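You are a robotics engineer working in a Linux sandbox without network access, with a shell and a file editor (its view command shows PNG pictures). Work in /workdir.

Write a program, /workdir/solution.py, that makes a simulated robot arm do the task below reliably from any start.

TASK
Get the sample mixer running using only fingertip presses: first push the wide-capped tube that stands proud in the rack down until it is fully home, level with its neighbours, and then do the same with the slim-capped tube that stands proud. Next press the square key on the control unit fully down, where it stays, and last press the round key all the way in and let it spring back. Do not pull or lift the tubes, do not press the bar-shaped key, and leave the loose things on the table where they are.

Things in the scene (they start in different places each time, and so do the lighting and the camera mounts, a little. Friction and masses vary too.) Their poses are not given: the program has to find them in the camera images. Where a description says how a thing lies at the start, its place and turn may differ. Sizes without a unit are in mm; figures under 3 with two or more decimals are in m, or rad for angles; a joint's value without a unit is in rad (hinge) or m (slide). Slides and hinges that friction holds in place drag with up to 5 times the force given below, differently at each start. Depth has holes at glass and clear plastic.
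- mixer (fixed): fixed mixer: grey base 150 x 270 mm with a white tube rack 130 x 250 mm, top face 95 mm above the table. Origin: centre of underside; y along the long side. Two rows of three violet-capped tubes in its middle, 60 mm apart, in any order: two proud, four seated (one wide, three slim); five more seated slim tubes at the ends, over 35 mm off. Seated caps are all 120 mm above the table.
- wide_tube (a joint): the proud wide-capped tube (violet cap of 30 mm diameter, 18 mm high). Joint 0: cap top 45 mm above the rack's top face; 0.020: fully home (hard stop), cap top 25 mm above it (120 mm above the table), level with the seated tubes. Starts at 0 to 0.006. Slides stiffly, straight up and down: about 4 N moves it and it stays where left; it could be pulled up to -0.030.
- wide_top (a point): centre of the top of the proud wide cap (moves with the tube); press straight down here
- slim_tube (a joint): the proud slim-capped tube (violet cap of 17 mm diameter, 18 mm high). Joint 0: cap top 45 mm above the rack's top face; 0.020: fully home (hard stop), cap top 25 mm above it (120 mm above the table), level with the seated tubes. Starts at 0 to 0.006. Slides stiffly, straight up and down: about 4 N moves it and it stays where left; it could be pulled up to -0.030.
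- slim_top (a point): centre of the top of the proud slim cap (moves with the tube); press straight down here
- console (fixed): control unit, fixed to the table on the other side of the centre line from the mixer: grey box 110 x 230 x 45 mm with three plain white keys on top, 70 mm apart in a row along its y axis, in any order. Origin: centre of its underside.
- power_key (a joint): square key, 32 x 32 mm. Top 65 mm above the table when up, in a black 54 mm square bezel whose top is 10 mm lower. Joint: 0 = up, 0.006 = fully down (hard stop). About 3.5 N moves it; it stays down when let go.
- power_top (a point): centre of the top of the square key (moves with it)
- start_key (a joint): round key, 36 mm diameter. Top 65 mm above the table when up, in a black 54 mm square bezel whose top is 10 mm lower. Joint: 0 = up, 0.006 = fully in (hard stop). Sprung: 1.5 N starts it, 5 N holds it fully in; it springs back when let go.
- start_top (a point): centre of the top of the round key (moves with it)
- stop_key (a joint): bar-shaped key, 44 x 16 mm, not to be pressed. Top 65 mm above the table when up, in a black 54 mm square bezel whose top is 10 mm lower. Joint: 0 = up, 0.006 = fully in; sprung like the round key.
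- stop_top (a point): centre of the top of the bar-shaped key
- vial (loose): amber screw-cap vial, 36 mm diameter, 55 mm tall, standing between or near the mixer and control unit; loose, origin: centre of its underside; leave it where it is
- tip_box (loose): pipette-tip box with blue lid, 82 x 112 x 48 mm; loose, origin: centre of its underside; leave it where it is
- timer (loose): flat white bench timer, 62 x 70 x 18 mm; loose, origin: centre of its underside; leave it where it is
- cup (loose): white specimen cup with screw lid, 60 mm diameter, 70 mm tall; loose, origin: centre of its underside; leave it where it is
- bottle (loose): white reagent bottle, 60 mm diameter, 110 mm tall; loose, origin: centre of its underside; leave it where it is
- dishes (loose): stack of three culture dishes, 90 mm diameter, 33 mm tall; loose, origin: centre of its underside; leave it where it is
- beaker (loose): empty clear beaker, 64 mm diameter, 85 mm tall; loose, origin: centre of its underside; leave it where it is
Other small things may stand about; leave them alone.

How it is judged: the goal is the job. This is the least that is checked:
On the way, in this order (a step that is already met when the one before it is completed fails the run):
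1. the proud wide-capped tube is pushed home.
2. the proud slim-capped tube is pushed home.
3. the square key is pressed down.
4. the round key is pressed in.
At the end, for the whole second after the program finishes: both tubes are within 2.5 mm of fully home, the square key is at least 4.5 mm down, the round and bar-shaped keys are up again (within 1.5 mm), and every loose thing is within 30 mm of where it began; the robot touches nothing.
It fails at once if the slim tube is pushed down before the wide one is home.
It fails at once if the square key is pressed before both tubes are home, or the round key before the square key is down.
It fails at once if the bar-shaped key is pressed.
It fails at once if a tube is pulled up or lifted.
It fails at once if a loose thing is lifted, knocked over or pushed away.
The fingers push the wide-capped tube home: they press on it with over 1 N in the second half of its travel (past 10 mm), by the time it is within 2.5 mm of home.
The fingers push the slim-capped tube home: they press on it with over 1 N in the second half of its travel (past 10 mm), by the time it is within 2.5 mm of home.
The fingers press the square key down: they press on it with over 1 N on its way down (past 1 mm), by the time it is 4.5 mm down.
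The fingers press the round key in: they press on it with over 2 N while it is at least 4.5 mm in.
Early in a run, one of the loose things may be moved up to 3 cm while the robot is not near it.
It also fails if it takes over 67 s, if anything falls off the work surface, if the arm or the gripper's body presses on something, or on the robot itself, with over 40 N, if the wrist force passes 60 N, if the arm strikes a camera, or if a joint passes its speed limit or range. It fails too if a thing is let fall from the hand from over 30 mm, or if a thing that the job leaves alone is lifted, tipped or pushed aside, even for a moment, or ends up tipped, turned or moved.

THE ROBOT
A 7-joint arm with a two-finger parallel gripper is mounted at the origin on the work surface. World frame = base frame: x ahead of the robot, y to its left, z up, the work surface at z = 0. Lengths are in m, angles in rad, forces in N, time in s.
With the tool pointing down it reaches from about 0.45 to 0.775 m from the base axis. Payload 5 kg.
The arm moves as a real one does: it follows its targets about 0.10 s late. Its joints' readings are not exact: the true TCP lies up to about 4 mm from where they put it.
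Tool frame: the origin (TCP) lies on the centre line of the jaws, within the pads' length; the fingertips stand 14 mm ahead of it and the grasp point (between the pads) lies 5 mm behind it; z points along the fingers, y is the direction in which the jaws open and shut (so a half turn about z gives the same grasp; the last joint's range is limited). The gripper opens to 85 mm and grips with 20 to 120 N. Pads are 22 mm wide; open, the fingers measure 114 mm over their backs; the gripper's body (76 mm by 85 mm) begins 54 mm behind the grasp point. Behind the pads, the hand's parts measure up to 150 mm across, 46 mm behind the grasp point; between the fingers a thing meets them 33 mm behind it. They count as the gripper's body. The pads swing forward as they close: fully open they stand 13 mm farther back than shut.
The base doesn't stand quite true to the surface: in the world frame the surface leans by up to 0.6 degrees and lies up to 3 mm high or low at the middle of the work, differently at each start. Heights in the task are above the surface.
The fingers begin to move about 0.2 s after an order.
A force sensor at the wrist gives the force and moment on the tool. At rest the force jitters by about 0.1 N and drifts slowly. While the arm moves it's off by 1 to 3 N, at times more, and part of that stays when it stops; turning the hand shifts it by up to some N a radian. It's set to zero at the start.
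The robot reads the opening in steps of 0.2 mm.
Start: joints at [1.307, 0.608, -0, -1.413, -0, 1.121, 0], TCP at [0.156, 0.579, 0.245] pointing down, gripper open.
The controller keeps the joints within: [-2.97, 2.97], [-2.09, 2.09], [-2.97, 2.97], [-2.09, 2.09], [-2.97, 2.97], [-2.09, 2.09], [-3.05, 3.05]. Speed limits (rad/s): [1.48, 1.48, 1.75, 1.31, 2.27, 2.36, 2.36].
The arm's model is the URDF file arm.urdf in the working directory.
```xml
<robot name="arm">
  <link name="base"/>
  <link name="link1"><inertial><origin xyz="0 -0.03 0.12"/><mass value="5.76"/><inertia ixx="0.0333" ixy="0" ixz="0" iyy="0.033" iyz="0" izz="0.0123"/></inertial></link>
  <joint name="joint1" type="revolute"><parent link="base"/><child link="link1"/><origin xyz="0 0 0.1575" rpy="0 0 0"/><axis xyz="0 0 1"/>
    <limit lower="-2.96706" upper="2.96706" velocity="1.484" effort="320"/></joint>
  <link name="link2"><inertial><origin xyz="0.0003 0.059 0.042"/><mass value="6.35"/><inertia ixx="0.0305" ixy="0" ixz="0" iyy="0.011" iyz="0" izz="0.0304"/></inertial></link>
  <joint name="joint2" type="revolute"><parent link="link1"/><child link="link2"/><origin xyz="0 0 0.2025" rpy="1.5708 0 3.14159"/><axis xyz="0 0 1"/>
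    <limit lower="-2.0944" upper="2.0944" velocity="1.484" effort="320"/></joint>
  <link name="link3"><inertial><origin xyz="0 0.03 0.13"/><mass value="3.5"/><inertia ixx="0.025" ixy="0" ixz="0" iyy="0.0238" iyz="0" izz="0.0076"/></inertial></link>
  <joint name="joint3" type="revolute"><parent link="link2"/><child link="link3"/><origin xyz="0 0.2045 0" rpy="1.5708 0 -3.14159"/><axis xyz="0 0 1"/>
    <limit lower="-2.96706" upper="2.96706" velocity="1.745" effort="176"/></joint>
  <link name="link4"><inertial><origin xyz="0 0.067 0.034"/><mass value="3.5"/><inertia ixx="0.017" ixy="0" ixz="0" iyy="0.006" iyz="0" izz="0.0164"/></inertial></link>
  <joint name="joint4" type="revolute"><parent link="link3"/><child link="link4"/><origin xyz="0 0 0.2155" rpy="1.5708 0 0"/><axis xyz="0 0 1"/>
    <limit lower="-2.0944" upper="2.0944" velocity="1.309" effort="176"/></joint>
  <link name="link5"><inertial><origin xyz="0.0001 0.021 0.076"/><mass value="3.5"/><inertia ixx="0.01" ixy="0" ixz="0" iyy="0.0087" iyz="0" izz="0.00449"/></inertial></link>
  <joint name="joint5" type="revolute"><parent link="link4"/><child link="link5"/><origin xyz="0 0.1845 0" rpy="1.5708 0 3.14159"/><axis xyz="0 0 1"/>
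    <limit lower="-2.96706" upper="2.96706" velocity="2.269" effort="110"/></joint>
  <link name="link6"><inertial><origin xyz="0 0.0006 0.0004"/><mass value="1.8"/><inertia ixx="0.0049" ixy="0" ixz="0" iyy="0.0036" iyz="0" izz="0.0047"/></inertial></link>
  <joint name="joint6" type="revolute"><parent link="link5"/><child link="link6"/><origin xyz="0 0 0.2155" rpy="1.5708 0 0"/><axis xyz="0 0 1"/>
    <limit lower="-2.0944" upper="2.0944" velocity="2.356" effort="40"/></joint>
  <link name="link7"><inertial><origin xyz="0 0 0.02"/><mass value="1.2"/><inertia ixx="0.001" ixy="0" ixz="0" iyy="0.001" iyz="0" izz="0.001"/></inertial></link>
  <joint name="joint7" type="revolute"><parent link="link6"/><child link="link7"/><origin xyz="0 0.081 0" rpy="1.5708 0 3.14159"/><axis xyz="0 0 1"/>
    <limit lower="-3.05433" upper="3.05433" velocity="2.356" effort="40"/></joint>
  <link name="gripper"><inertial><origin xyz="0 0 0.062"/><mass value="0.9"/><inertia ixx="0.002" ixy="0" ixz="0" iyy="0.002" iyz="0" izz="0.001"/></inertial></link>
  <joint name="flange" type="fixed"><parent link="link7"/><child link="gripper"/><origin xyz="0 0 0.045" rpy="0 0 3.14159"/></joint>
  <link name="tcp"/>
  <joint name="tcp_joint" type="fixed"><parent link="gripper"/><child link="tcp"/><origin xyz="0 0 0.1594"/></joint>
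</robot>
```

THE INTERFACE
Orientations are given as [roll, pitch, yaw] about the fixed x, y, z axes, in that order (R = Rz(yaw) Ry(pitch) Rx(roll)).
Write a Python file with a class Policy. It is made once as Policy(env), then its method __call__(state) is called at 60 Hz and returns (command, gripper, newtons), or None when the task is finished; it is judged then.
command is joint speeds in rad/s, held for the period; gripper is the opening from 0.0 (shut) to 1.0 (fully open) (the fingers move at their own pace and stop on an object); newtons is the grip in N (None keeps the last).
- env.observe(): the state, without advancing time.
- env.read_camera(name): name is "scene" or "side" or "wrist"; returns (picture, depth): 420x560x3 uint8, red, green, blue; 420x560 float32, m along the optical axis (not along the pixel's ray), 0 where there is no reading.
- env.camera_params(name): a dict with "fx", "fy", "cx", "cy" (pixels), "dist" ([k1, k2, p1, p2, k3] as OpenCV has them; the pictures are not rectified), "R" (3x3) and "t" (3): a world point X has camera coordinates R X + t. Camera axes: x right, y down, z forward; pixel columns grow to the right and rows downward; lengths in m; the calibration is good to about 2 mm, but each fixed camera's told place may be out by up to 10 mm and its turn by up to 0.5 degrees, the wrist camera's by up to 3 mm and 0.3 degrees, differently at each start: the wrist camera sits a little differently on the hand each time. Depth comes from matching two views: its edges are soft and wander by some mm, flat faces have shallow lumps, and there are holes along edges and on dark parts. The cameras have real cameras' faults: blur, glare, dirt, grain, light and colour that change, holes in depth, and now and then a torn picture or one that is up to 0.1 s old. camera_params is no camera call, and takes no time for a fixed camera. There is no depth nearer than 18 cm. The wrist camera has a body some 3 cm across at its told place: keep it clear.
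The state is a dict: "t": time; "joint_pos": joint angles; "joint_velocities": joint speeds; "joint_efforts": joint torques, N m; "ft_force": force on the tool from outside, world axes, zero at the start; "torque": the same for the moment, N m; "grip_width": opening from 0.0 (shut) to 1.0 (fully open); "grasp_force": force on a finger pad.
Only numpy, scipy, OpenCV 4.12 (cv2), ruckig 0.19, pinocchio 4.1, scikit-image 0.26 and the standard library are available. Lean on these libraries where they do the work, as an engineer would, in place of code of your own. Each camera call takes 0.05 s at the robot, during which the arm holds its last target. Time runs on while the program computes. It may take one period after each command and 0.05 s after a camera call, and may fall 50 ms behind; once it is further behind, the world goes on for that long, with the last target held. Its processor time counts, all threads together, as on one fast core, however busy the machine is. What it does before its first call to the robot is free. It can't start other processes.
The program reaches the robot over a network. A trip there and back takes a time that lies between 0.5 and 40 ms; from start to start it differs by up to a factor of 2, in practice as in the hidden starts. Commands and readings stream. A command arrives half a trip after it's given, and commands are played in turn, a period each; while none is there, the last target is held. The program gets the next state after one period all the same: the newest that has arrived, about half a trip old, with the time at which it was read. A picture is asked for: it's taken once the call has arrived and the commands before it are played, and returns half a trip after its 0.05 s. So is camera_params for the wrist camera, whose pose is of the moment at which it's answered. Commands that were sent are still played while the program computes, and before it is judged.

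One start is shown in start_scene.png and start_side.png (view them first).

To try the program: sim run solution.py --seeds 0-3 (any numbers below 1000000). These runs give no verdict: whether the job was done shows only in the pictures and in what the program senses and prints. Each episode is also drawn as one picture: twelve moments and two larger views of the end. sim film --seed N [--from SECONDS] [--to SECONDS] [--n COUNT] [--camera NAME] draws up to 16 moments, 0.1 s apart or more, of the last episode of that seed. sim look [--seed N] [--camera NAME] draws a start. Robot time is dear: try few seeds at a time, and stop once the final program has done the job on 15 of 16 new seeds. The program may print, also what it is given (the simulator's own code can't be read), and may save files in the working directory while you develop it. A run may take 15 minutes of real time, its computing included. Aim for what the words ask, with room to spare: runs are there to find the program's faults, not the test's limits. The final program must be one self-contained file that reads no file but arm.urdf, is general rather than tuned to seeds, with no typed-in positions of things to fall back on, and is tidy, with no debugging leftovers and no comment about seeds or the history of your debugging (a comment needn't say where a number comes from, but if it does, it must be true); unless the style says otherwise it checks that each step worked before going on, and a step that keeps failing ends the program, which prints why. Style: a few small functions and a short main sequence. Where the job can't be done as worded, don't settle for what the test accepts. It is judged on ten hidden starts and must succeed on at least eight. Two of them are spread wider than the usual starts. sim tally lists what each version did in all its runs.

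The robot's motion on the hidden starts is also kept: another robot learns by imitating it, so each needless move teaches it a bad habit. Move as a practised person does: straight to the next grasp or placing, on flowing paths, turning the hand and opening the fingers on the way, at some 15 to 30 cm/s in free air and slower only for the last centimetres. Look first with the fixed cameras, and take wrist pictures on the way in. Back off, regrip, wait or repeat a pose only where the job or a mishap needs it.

View /workdir/start_scene.png

View /workdir/start_side.png

```bash
cd /workdir; ls -la; sim --help; sim run --help; sim look --help; nproc; python3 -c "import cv2,matplotlib"
```

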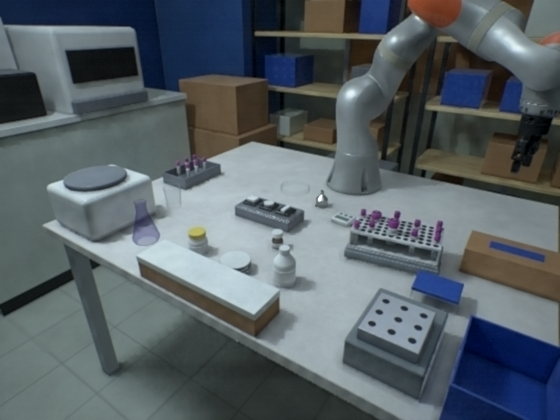

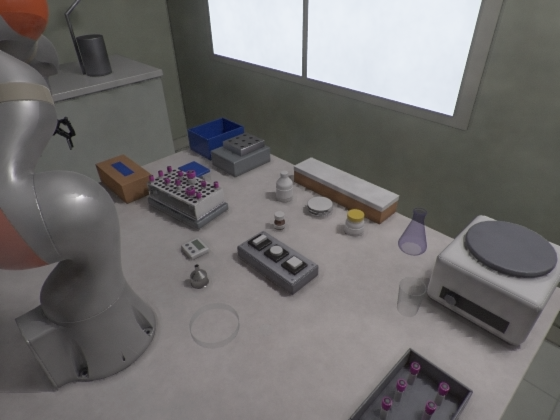

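```text
total 548
drwxr-xr-x  3 agent agent   4096 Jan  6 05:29 .
drwxr-xr-x 23 root  root    4096 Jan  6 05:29 ..
-rw-r--r--  1 agent agent   3293 Jan  1  1970 arm.urdf
drwxr-xr-x  2 agent agent   4096 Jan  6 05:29 pics
-rw-r--r--  1 agent agent 281359 Jan  1  1970 start_scene.png
-rw-r--r--  1 agent agent 260858 Jan  1  1970 start_side.png
usage: sim [-h] {run,look,film,tally} ...

positional arguments:
  {run,look,film,tally}

options:
  -h, --help            show this help message and exit
usage: sim run [-h] [--seeds SEEDS] [--film] program

positional arguments:
  program

options:
  -h, --help     show this help message and exit
  --seeds SEEDS
  --film
usage: sim look [-h] [--seed SEED] [--camera CAMERA]

options:
  -h, --help       show this help message and exit
  --seed SEED
  --camera CAMERA
4
Traceback (most recent call last):
  File "<string>", line 1, in <module>
    import cv2,matplotlib
ModuleNotFoundError: No module named 'matplotlib'
```

```bash
cd /workdir; mkdir -p data; cat > grab.py <<'E'
import numpy as np, pickle, time, os
class Policy:
    def __init__(s, env):
        s.env=env
    def __call__(s, st):
        d={'st':st}
        for n in ['scene','side','wrist']:
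            d[n]=[s.env.read_camera(n) for _ in range(2)]
            d[n+'_p']=s.env.camera_params(n)
        k=len([f for f in os.listdir('data') if f.startswith('g')])
        pickle.dump(d,open('data/g%d_%d.pkl'%(k,time.time_ns()%100000),'wb'))
        print(st); print({n:d[n+'_p'] for n in ['scene','side','wrist']})
        return None
E
sim run grab.py --seeds 0-7 | cut -c1-1500 | head -80; ls data pics; sim tally
```

```text
seed 0: ran (1.64 s)
  peaks (forces smoothed over 0.04 s; joint_speed as a share of its limit): {'wrist_N': 0.03, 'joint_speed': 0.0}
  printed:
    {'t': 0.0, 'joint_pos': array([ 1.30698208e+00,  6.07790120e-01,  3.45687747e-05, -1.41319285e+00,
            5.43152725e-08,  1.12055234e+00,  3.39076223e-05]), 'joint_velocities': array([-0.00180983, -0.00042766, -0.00121798,  0.00072475,  0.00076814,
            0.00335704,  0.00043677]), 'joint_efforts': array([-1.24686655e-01, -5.85196361e+01, -4.06319208e-01,  2.38447982e+01,
           -6.38657935e-01,  1.31079813e-02,  1.91988631e-02]), 'ft_force': array([0., 0., 0.]), 'torque': array([-0.0021255 , -0.00137485, -0.00319708]), 'grasp_force': 0.0, 'grip_width': 1.0009133489461357}
    {'scene': {'fx': 374.24333333333334, 'fy': 374.24333333333334, 'cx': 279.5, 'cy': 209.5, 'dist': array([-0.05,  0.06,  0.  ,  0.  ,  0.  ]), 'R': array([[-0.55899951,  0.82900913,  0.01622964],
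           [ 0.40067441,  0.28720704, -0.87004145],
           [-0.72593358, -0.47984995, -0.49271134]]), 't': array([ 0.32023545, -0.14389711,  1.61400122])}, 'side': {'fx': 379.93375, 'fy': 379.435, 'cx': 279.43, 'cy': 208.17, 'dist': array([-0.05131,  0.06301, -0.00028,  0.00131, -0.0217 ]), 'R': array([[ 7.46938574e-01, -6.64892872e-01,  4.85925752e-04],
           [-3.59362974e-01, -4.04321916e-01, -8.41060070e-01],
           [ 5.59411315e-01,  6.28045585e-01, -5.40941515e-01]]), 't': array([-0.45396739,  0.29628295,  0.90352006])}, 'wrist': {'fx': 342.46625, 'fy': 341.97625, 'cx': 279.59625, 'cy': 205.88625000000002, 'dist': array([-5.494e-02,  6.203e-02,  2.200e-04, -4.000e-05, -2.105e-02]), 'R': array([[ 9.65362565e-01, -2.60912006e-01, -2.06966018e-04],
           [-2.47329153e-01, -9.15358654e-01,  3.17721300e-01],
           [-8.30867500e-02, -3.06665061e-01, -9.48184124e-01]]), 't': array([-0.00833678,  0.52696211,  0.57121768])}}
seed 1: ran (1.63 s)
  peaks (forces smoothed over 0.04 s; joint_speed as a share of its limit): {'wrist_N': 0.02, 'joint_speed': 0.0}
  printed:
    {'t': 0.0, 'joint_pos': array([ 1.30700382e+00,  6.07810140e-01,  3.95070598e-06, -1.41321441e+00,
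            6.08782974e-06,  1.12061038e+00, -9.11976737e-06]), 'joint_velocities': array([-0.00153769, -0.00032711,  0.00214174,  0.00080169,  0.00078151,
            0.00051577,  0.00066457]), 'joint_efforts': array([-4.86567290e-01, -5.82167991e+01, -5.64773227e-01,  2.39842349e+01,
           -6.38149082e-01, -1.05006714e-03,  1.88335439e-02]), 'ft_force': array([0., 0., 0.]), 'torque': array([ 0.00315491, -0.0072183 ,  0.00213561]), 'grasp_force': 0.0, 'grip_width': 1.0009133489461357}
    {'scene': {'fx': 374.24333333333334, 'fy': 374.24333333333334, 'cx': 279.5, 'cy': 209.5, 'dist': array([-0.05,  0.06,  0.  ,  0.  ,  0.  ]), 'R': array([[-0.53856611,  0.84248666,  0.01275775],
           [ 0.38975768,  0.26252242, -0.88270659],
           [-0.74701773, -0.47042343, -0.46975133]]), 't': array([ 0.30582088, -0.15457668,  1.59681829])}, 'side': {'fx': 379.93375, 'fy': 379.435, 'cx': 279.43, 'cy': 208.17, 'dist': array([-0.05131,  0.06301, -0.00028,  0.00131, -0.0217 ]), 'R': array([[ 0.73222854, -0.68045088, -0.02877454],
           [-0.39894813, -0.3942968 , -0.82787102],
           [ 0.55197985,  0.61767034, -0.56017997]]), 't': array([-0.43599143,  0.31940872,  0.90715221])}, 'wrist': {'fx': 342.46625, 'fy': 341.97625, 'cx': 279.59625, 'cy': 205.88625000000002, 'dist': array([-5.494e-02,  6.203e-02,  2.200e-04, -4.000e-05, -2.105e-02]), 'R': array([[ 9.65362549e-01, -2.60912066e-01, -2.06955983e-04],
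           [-2.47329200e-01, -9.15358592e-01,  3.17721443e-01],
           [-8.30867969e-02, -3.06665196e-01, -9.48184076e-01]]), 't': array([-0.00833739,  0.52696158,  0.57121913])}}
seed 2: ran (1.64 s)
  peaks (forces smoothed over 0.04 s; joint_speed as a share of its limit): {'wrist_N': 0.03, 'joint_speed': 0.0}
  printed:
    {'t': 0.0, 'joint_pos': array([ 1.30703309e+00,  6.07810843e-01,  1.80443962e-05, -1.41319471e+00,
           -1.77126022e-05,  1.12062769e+00,  5.47749865e-06]), 'joint_velocities': array([ 1.33286684e-03,  5.90087150e-04,  1.08224730e-03, -1.64508643e-03,
            1.17849285e-03,  5.90869150e-05,  5.14405952e-04]), 'joint_efforts': array([-3.65436244e-02, -5.85817330e+01, -3.86701924e-01,  2.38183876e+01,
           -6.28557010e-01,  1.96244472e-02, -3.32660333e-03]), 'ft_force': array([0., 0., 0.]), 'torque': array([ 0.00079455,  0.00414524, -0.00225765]), 'grasp_force': 0.0, 'grip_width': 1.0009133489461357}
    {'scene': {'fx': 374.24333333333334, 'fy': 374.24333333333334, 'cx': 279.5, 'cy': 209.5, 'dist': array([-0.05,  0.06,  0.  ,  0.  ,  0.  ]), 'R': array([[-0.55880085,  0.8291778 , -0.01434487],
           [ 0.41062712,  0.26161946, -0.87346473],
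           [-0.72050467, -0.49398323, -0.48667607]]), 't': array([ 0.3421525 , -0.16732211,  1.61719483])}, 'side': {'fx': 379.93375, 'fy': 379.435, 'cx': 279.43, 'cy': 208.17, 'dist': array([-0.05131,  0.06301, -0.00028,  0.00131, -0.0217 ]), 'R': array([[ 0.73080913, -0.68254971,  0.00662667],
           [-0.37645287, -0.41113012, -0.83021398],
           [ 0.56938673,  0.60423333, -0.55740544]]), 't': array([-0.45666525,  0.31483698,  0.90722673])}, 'wrist': {'fx': 342.46625, 'fy': 341.97625, 'cx': 279.59625, 'cy': 205.88625000000002, 'dist': array([-5.494e-02,  6.203e-02,  2.200e-04, -4.000e-05, -2.105e-02]), 'R': array([[ 9.65362532e-01, -2.60912128e-01, -2.06841954e-04],
           [-2.47329305e-01, -9.15358611e-01,  3.17721306e-01],
           [-8.30866765e-02, -3.06665086e-01, -9.48184122e-01]]), 't': array([-0.00834122,  0.52695917,  0.57122168])}}
seed 3: ran (1.65 s)
  peaks (forces smoothed over 0.04 s; joint_speed as a share of its limit): {'wrist_N': 0.03, 'joint_speed': 0.0}
  printed:
    {'t': 0.0, 'joint_pos': array([ 1.30701196e+00,  6.07806931e-01, -3.62354230e-06, -1.41319729e+00,
            3.53991122e-05,  1.12059898e+00,  1.22910381e-05]), 'joint_velocities': array([ 2.61082514e-04,  7.18685483e-04, -5.19435101e-04, -1.41306462e-03,
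           -9.75447214e-07, -2.28653226e-03, -1.30861611e-04]), 'joint_efforts': array([ 5.06384162e-01, -5.85095461e+01, -1.25673970e-01,  2.38236967e+01,
           -6.07221346e-01,  2.66011944e-02,  2.31757536e-02]), 'ft_force': array([0., 0., 0.]), 'torque': array([-0.00209973, -0.00291901, -0.00446367]), 'grasp_force': 0.0, 'grip_width': 1.0009133489461357}
    {'scene': {'fx': 374.24333333333334, 'fy': 374.24333333333334, 'cx': 279.5, 'cy': 209.5, 'dist': array([-0.05,  0.06,  0.  ,  0.  ,  0.  ]), 'R': array([[-0.55524653,  0.83160322, -0.01172048],
           [ 0.41549224,  0.26515378, -0.87009176],
           [-0.72046338, -0.4879852 , -0.4927504 ]]), 't': array([ 0.34137161, -0.16952455,  1.61058054])}, 'side': {'fx': 379.93375, 'fy': 379.435, 'cx': 279.43, 'cy': 208.17, 'dist': array([-0.05131,  0.06301, -0.00028,  0.00131, -0.0217 ]), 'R': array([[ 0.7311976 , -0.68187113,  0.02004584],
           [-0.35345205, -0.40382694, -0.84379823],
           [ 0.5834567 ,  0.609898  , -0.53628604]]), 't': array([-0.44122751,  0.29508545,  0.88229799])}, 'wrist': {'fx': 342.46625, 'fy': 341.97625, 'cx': 279.59625, 'cy': 205.88625000000002, 'dist': array([-5.494e-02,  6.203e-02,  2.200e-04, -4.000e-05, -2.105e-02]), 'R': array([[ 9.65362573e-01, -2.60911976e-01, -2.06844826e-04],
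           [-2.47329168e-01, -9.15358677e-01,  3.17721222e-01],
           [-8.30866091e-02, -3.06665018e-01, -9.48184150e-01]]), 't': array([-0.00833829,  0.52696118,  0.57121815])}}
seed 4: ran (1.65 s)
  peaks (forces smoothed over 0.04 s; joint_speed as a share of its limit): {'wrist_N': 0.03, 'joint_speed': 0.0}
  printed:
    {'t': 0.0, 'joint_pos': array([ 1.30700906e+00,  6.07810940e-01,  1.18445838e-05, -1.41317988e+00,
            1.07270072e-05,  1.12059730e+00, -3.50952395e-05]), 'joint_velocities': array([-0.00070146, -0.00073263, -0.00051899,  0.00072302,  0.000353  ,
            0.00010842,  0.0001157 ]), 'joint_efforts': array([-3.27959124e-01, -5.82340458e+01, -5.18661918e-01,  2.39706863e+01,
           -6.54487387e-01,  1.81481682e-02, -8.34617531e-03]), 'ft_force': array([0., 0., 0.]), 'torque': array([ 0.0082909 , -0.00595487,  0.00890347]), 'grasp_force': 0.0, 'grip_width': 1.0009133489461357}
    {'scene': {'fx': 374.24333333333334, 'fy': 374.24333333333334, 'cx': 279.5, 'cy': 209.5, 'dist': array([-0.05,  0.06,  0.  ,  0.  ,  0.  ]), 'R': array([[-0.54382313,  0.83918622, -0.00478438],
           [ 0.38896759,  0.24700517, -0.88752051],
           [-0.74361322, -0.48451515, -0.46074337]]), 't': array([ 0.29790139, -0.12664188,  1.6358318 ])}, 'side': {'fx': 379.93375, 'fy': 379.435, 'cx': 279.43, 'cy': 208.17, 'dist': array([-0.05131,  0.06301, -0.00028,  0.00131, -0.0217 ]), 'R': array([[ 0.7690405 , -0.63917066, -0.0061294 ],
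           [-0.36648687, -0.43305443, -0.82349939],
           [ 0.52370229,  0.63555073, -0.56728405]]), 't': array([-0.4491085 ,  0.29664784,  0.94410625])}, 'wrist': {'fx': 342.46625, 'fy': 341.97625, 'cx': 279.59625, 'cy': 205.88625000000002, 'dist': array([-5.494e-02,  6.203e-02,  2.200e-04, -4.000e-05, -2.105e-02]), 'R': array([[ 9.65362570e-01, -2.60911989e-01, -2.06919580e-04],
           [-2.47329142e-01, -9.15358626e-01,  3.17721390e-01],
           [-8.30867253e-02, -3.06665160e-01, -9.48184094e-01]]), 't': array([-0.00833635,  0.52696234,  0.5712192 ])}}
seed 5: ran (1.65 s)
  peaks (forces smoothed over 0.04 s; joint_speed as a share of its limit): {'wrist_N': 0.03, 'joint_speed': 0.0}
  printed:
    {'t': 0.0, 'joint_pos': array([ 1.30701363e+00,  6.07787918e-01,  6.41015830e-06, -1.41323059e+00,
            1.48702035e-05,  1.12057007e+00, -4.17000422e-05]), 'joint_velocities': array([-0.00091117, -0.00152693,  0.0004735 , -0.00019111,  0.00061799,
           -0.00281426, -0.00102306]), 'joint_efforts': array([-1.53005625e-01, -5.86409734e+01, -4.28689599e-01,  2.37737653e+01,
           -6.47582086e-01,  1.75804062e-02,  2.76350198e-02]), 'ft_force': array([0., 0., 0.]), 'torque': array([-0.00070068,  0.00187549,  0.00300643]), 'grasp_force': 0.0, 'grip_width': 1.0009133489461357}
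    {'scene': {'fx': 374.24333333333334, 'fy': 374.24333333333334, 'cx': 279.5, 'cy': 209.5, 'dist': array([-0.05,  0.06,  0.  ,  0.  ,  0.  ]), 'R': array([[-0.57355407,  0.81871152,  0.02733439],
           [ 0.37832894,  0.2943424 , -0.87762735],
           [-0.72656929, -0.49302535, -0.47856355]]), 't': array([ 0.35366692, -0.12662609,  1.60454344])}, 'side': {'fx': 379.93375, 'fy': 379.435, 'cx': 279.43, 'cy': 208.17, 'dist': array([-0.05131,  0.06301, -0.00028,  0.00131, -0.0217 ]), 'R': array([[ 0.72848169, -0.68441147, -0.02992285],
data:
g0_25218.pkl
g1_21143.pkl
g2_67151.pkl
g3_81615.pkl
g4_16856.pkl
g5_69190.pkl
g6_16364.pkl
g7_12506.pkl

pics:
version 1, grab.py: 8 runs, on seeds 0-7; peak wrist force 0 N, highest fall 0 mm, largest shift of a thing to be left alone 0 mm
The program as it stands hasn't run.
```

```bash
cd /workdir; cat > v.py <<'E'
import pickle,glob,numpy as np,cv2
fs=sorted(glob.glob('data/g*.pkl'))
D=[pickle.load(open(f,'rb')) for f in fs]
def cloud(dep,p):
    K=np.array([[p['fx'],0,p['cx']],[0,p['fy'],p['cy']],[0,0,1]])
    u,v=np.meshgrid(np.arange(560.),np.arange(420.))
    n=cv2.undistortPoints(np.stack([u,v],-1).reshape(-1,1,2),K,p['dist']).reshape(420,560,2)
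    X=np.concatenate([n,np.ones((420,560,1))],-1)*dep[...,None]
    return (X-p['t'])@p['R']
if __name__=='__main__':
  for n in ['scene','side']:
    im=[d[n][0][0][...,::-1] for d in D]
    cv2.imwrite(f'pics/{n}.png',np.vstack([np.hstack(im[:3]),np.hstack(im[3:6]),np.hstack(im[6:8]+[D[0]['wrist'][0][0][...,::-1]])]))
  rows=[]
  for d in D[:4]:
    r=[]
    for n in ['scene','side']:
        im,dep=d[n][0]; P=cloud(dep,d[n+'_p'])
        h=cv2.applyColorMap(np.clip((P[...,2]+.02)/.18*255,0,255).astype(np.uint8),cv2.COLORMAP_TURBO); h[dep==0]=0
        sl=(slice(170,310),slice(200,480)) if n=='scene' else (slice(160,300),slice(100,380))
        r+= [cv2.resize(x[sl],None,fx=1.7,fy=1.7,interpolation=cv2.INTER_CUBIC) for x in (im[...,::-1],h)]
    rows.append(np.hstack(r))
  cv2.imwrite('pics/d.png',np.vstack(rows))
E
python3 v.py
```

View /workdir/pics/scene.png

View /workdir/pics/side.png

View /workdir/pics/d.png

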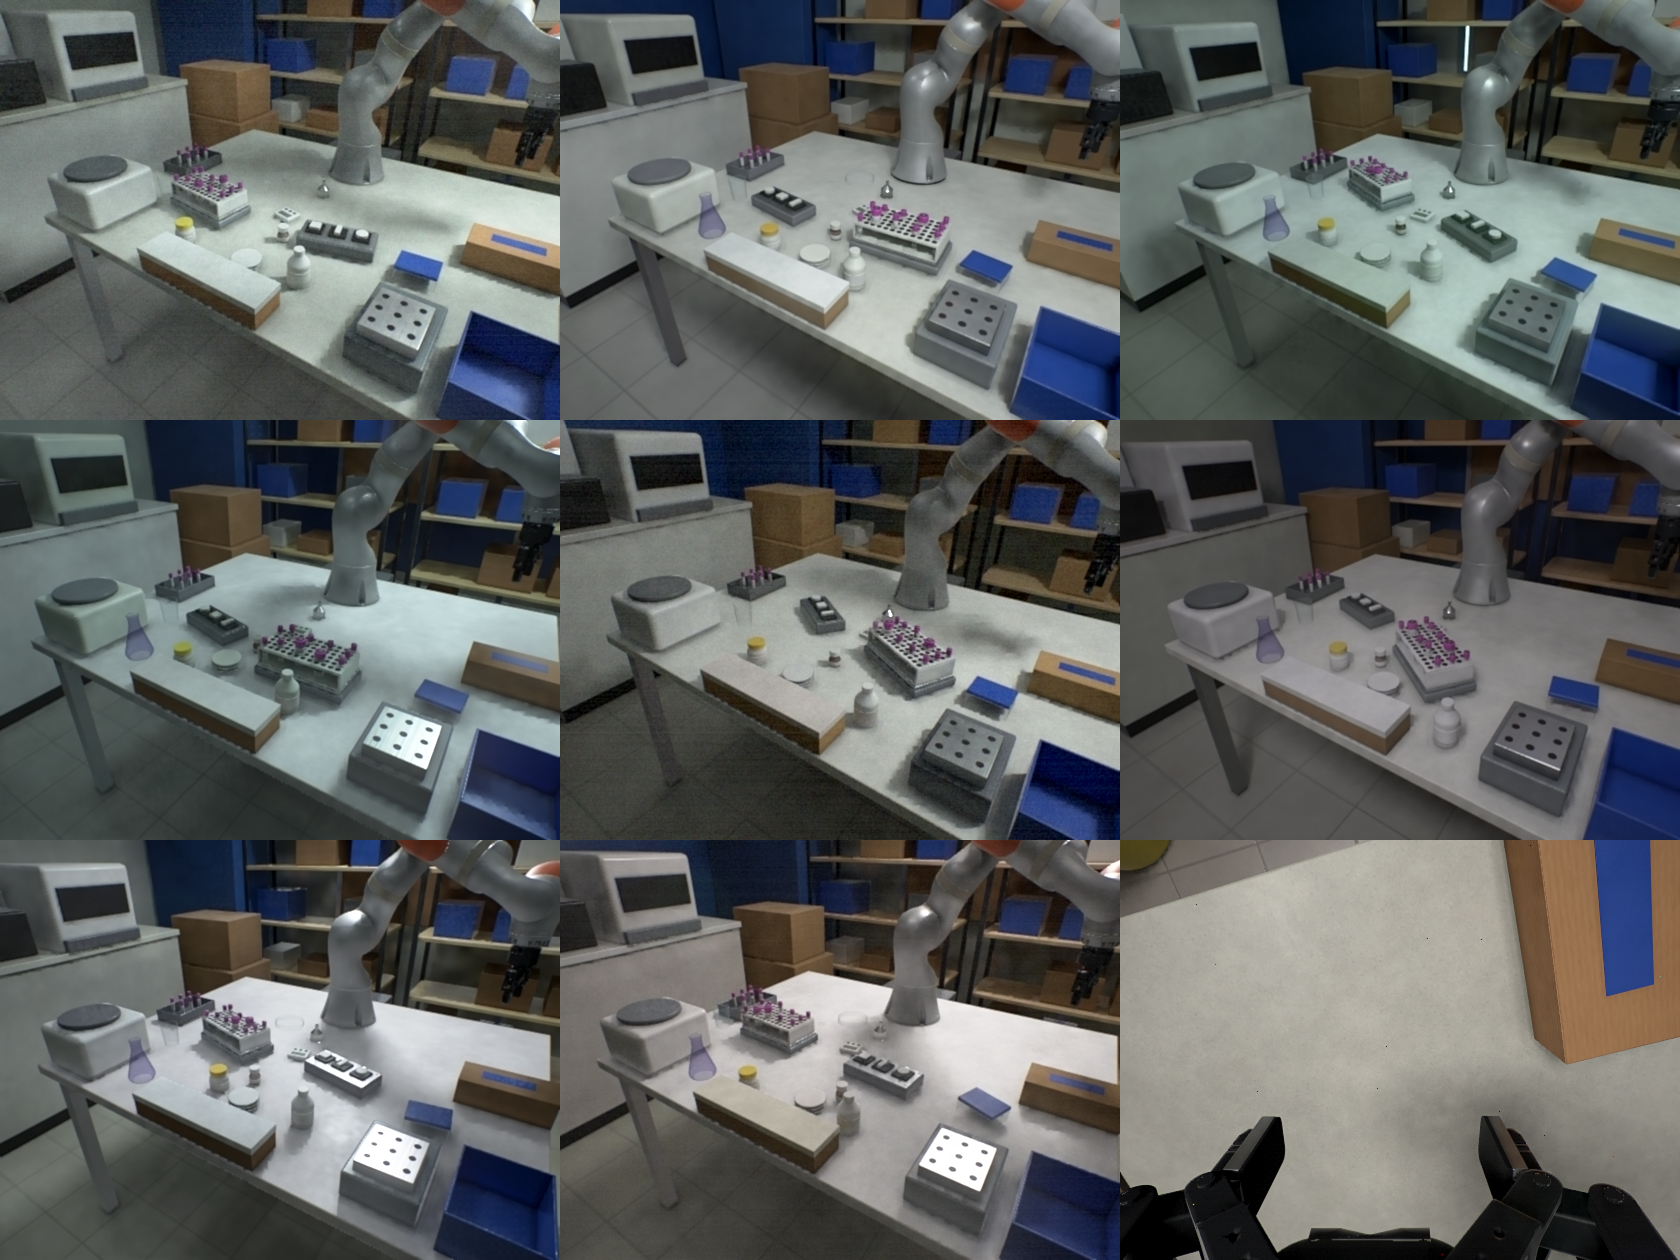

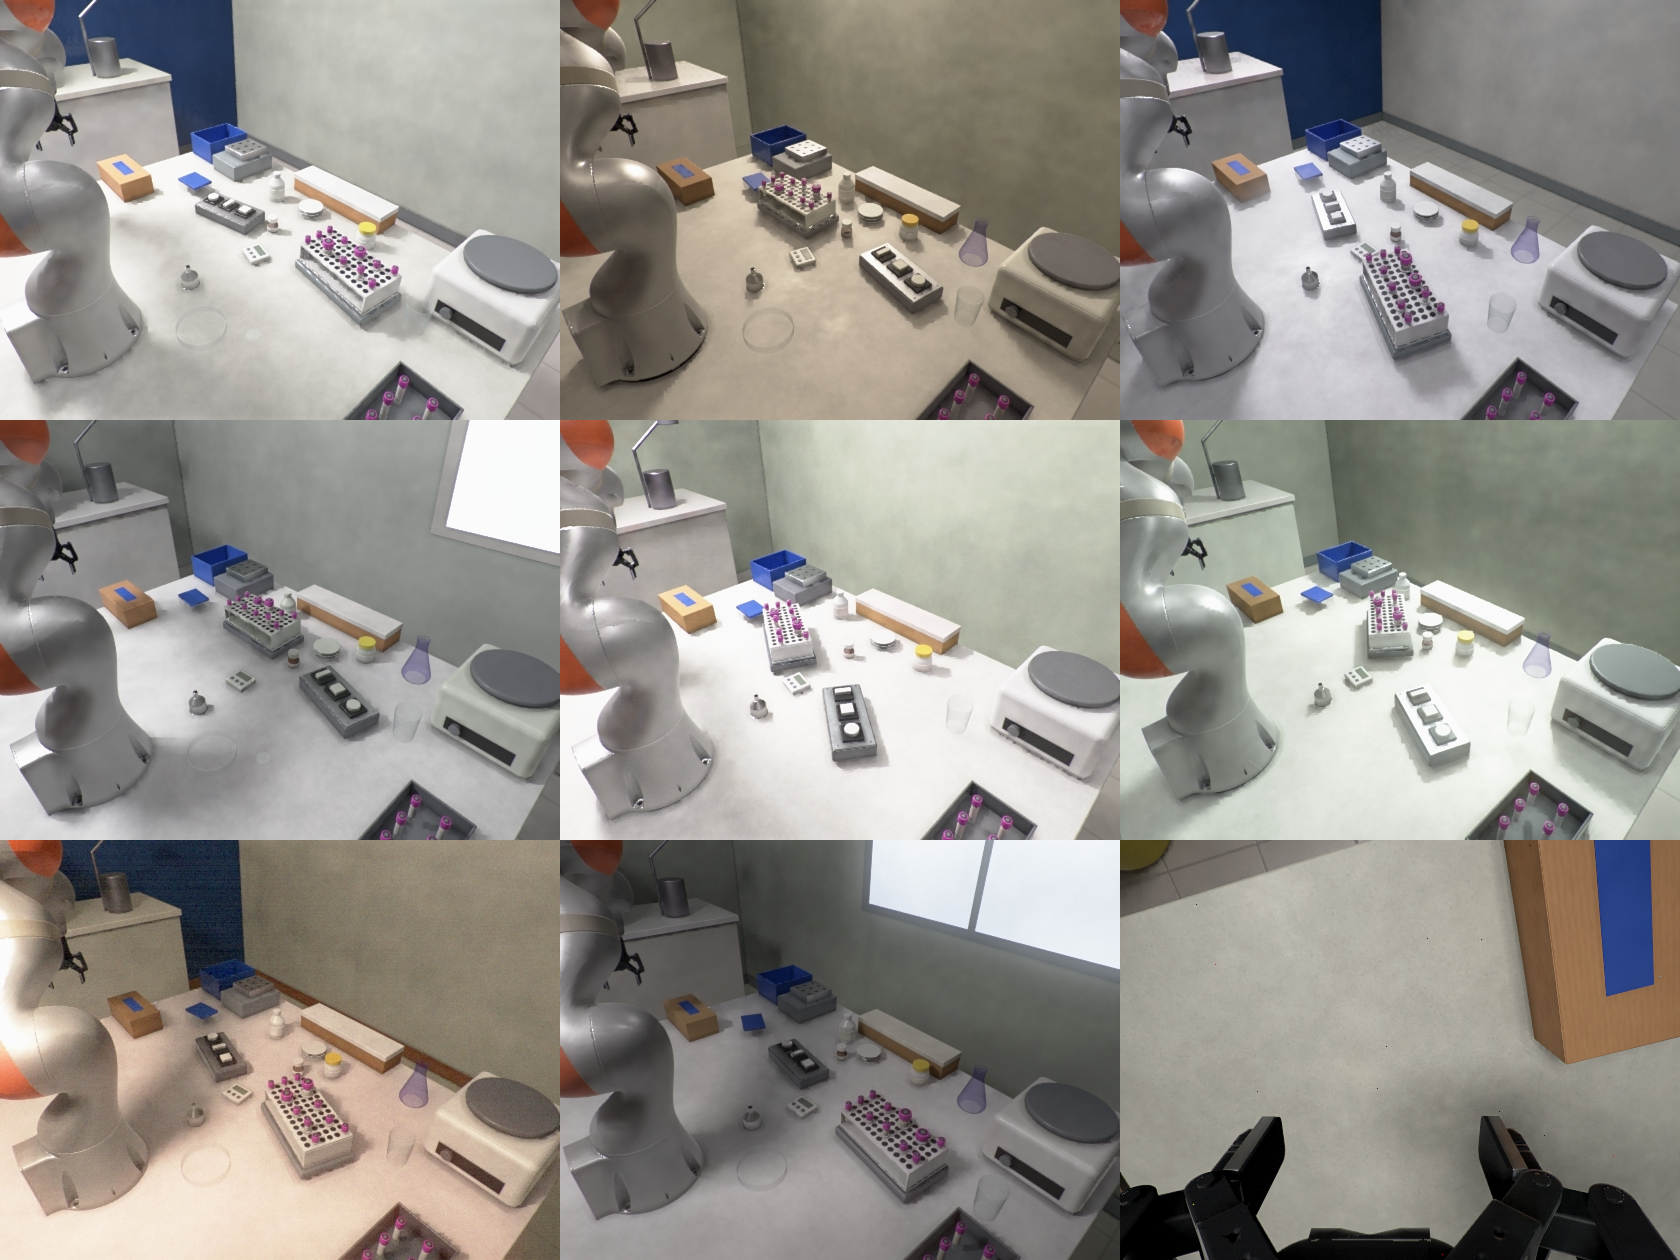

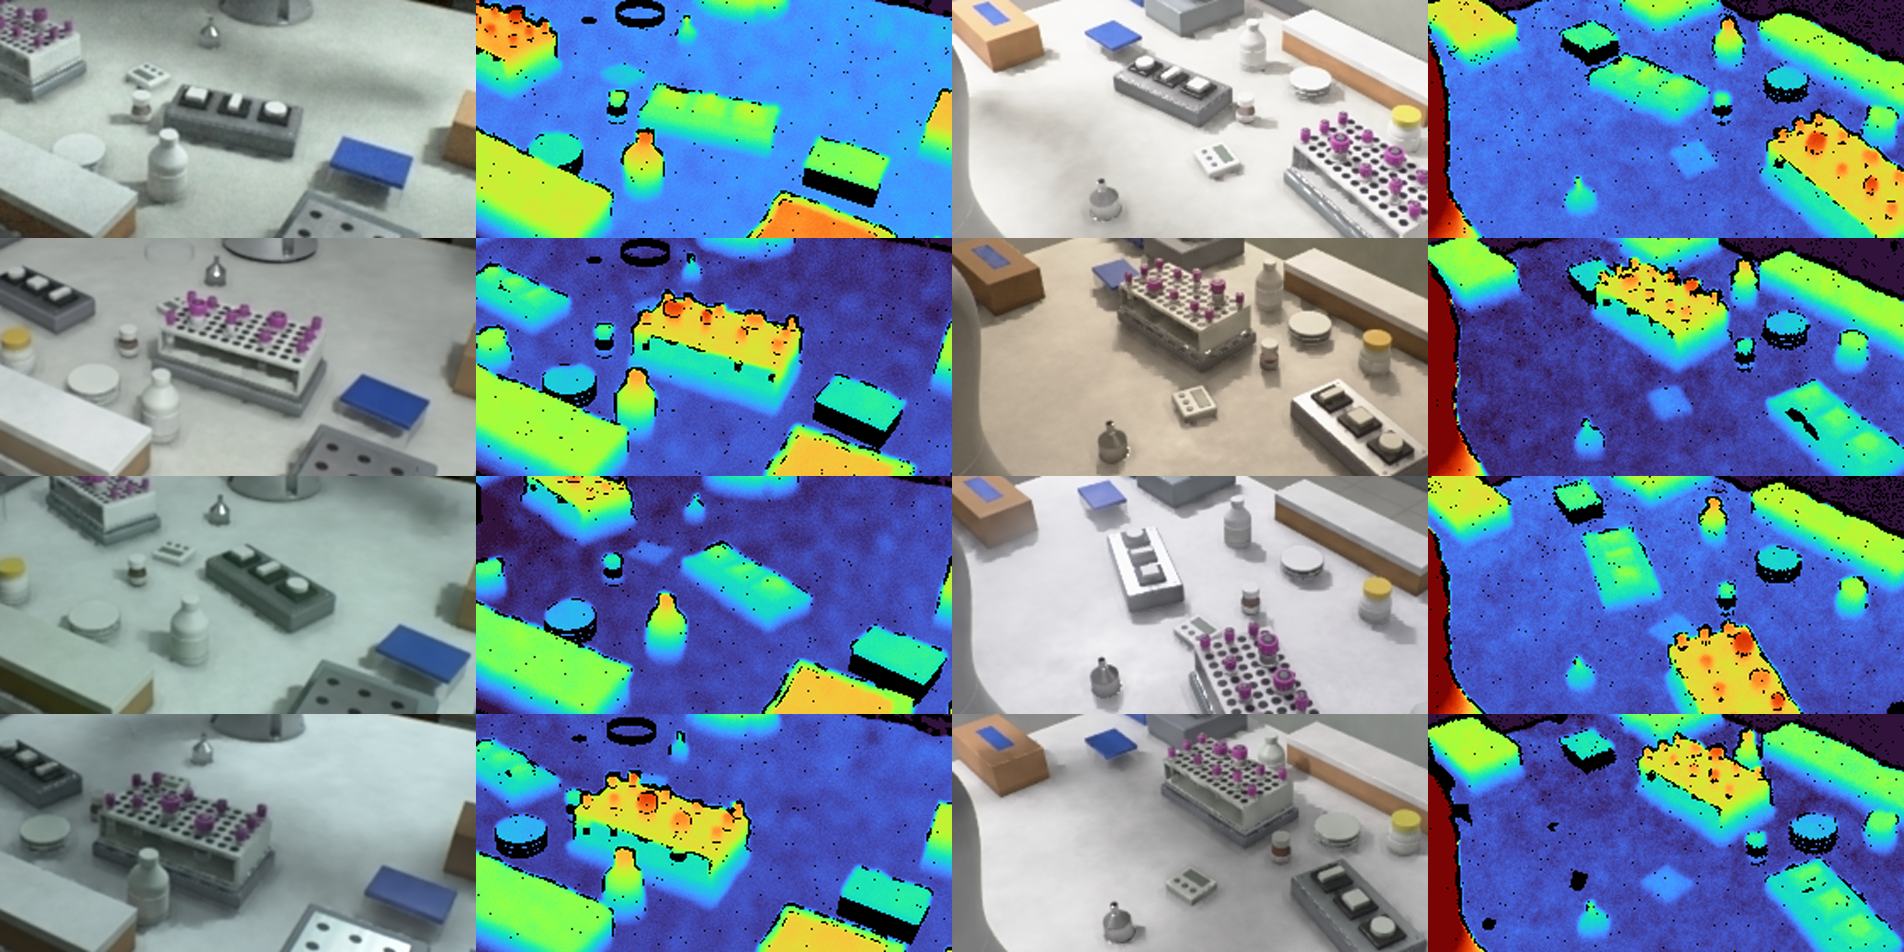

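```bash
cd /workdir; cat > h.py <<'E'
from v import *
import pinocchio as pin, time
m=pin.buildModelFromUrdf('arm.urdf'); dd=m.createData()
for d in D[:2]:
    pin.framesForwardKinematics(m,dd,d['st']['joint_pos']); T=dd.oMf[m.getFrameId('tcp')]
    p=d['wrist_p']; c=-p['R'].T@p['t']
    print(T, T.rotation.T@(c-T.translation), T.rotation.T@p['R'].T)
    for n in ['scene','side']: print(-d[n+'_p']['R'].T@d[n+'_p']['t'])
rows=[]
for d in D:
    r=[]
    for n in ['scene','side']:
        im,dep=d[n][0]; P=cloud(dep,d[n+'_p'])[dep>0]
        P=P[(P[:,0]>.25)&(P[:,0]<.95)&(abs(P[:,1])<.55)&(P[:,2]>-.05)&(P[:,2]<.2)]
        A=np.c_[P[:,:2]-[.6,0],np.ones(len(P))]; k=abs(P[:,2])<.03
        c=np.array([0,0,np.median(P[k,2])])
        for tol in (.012,.008,.006,.006):
            k=abs(P[:,2]-A@c)<tol; c=np.linalg.lstsq(A[k],P[k,2],rcond=None)[0]
        print(n,c.round(4))
        h=P[:,2]-A@c
        H=np.full((140,220),-1.); ij=((P[:,:2]-[.25,-.55])/.005).astype(int)
        np.maximum.at(H,(ij[:,0],ij[:,1]),h)
        v=cv2.applyColorMap(np.clip((H+.02)/.18*255,0,255).astype(np.uint8),cv2.COLORMAP_TURBO); v[H<-.5]=0
        r.append(cv2.resize(v,None,fx=2,fy=2,interpolation=0))
    rows.append(np.hstack(r))
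cv2.imwrite('pics/h.png',np.hstack([np.vstack(rows[:4]),np.vstack(rows[4:])]))
E
python3 h.py
```

View /workdir/pics/h.png

```text
  R =
    0.260768     0.965402 -6.66072e-06
    0.965402    -0.260768  5.84509e-05
 5.46917e-05 -2.16724e-05           -1
  p = 0.156442 0.579251 0.245328
 [ 0.08114643  0.00853382 -0.12885867] [[-1.49449479e-04 -9.48166765e-01 -3.17773132e-01]
 [ 9.99999972e-01 -8.28242879e-05 -2.23172543e-04]
 [ 1.85285455e-04 -3.17773156e-01  9.48166751e-01]]
[1.40832504 0.55032855 0.66484295]
[-0.05988046 -0.74949778  0.73816387]
  R =
    0.260763     0.965403 -3.40314e-05
    0.965403    -0.260763 -4.48921e-06
 -1.3208e-05 -3.16834e-05           -1
  p = 0.156432 0.579235 0.245316
 [ 0.08115415  0.00854005 -0.12887675] [[-1.54167149e-04 -9.48188365e-01 -3.17708671e-01]
 [ 9.99999973e-01 -9.05285529e-05 -2.15068175e-04]
 [ 1.75163435e-04 -3.17708696e-01  9.48188354e-01]]
[1.42034584 0.54700381 0.65011333]
[-0.08785962 -0.71980862  0.73100144]
scene [-0.0068  0.0111  0.01  ]
side [-0.0074  0.0097 -0.0005]
scene [ 0.0128 -0.     -0.0044]
side [ 0.0112 -0.0048 -0.0074]
scene [ 0.0022  0.0151 -0.0109]
side [ 0.0082  0.0105 -0.0008]
scene [-0.0065  0.0042 -0.0073]
side [-0.0114 -0.002  -0.008 ]
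scene [-0.0033  0.0055  0.0062]
side [0.0012 0.013  0.0064]
scene [-0.0009  0.0104  0.0024]
side [0.003  0.0084 0.0032]
scene [-0.0106 -0.0018  0.0116]
side [-0.01    0.0028  0.0003]
scene [-0.004   0.0021  0.0036]
side [-0.0018  0.0005  0.0105]
```

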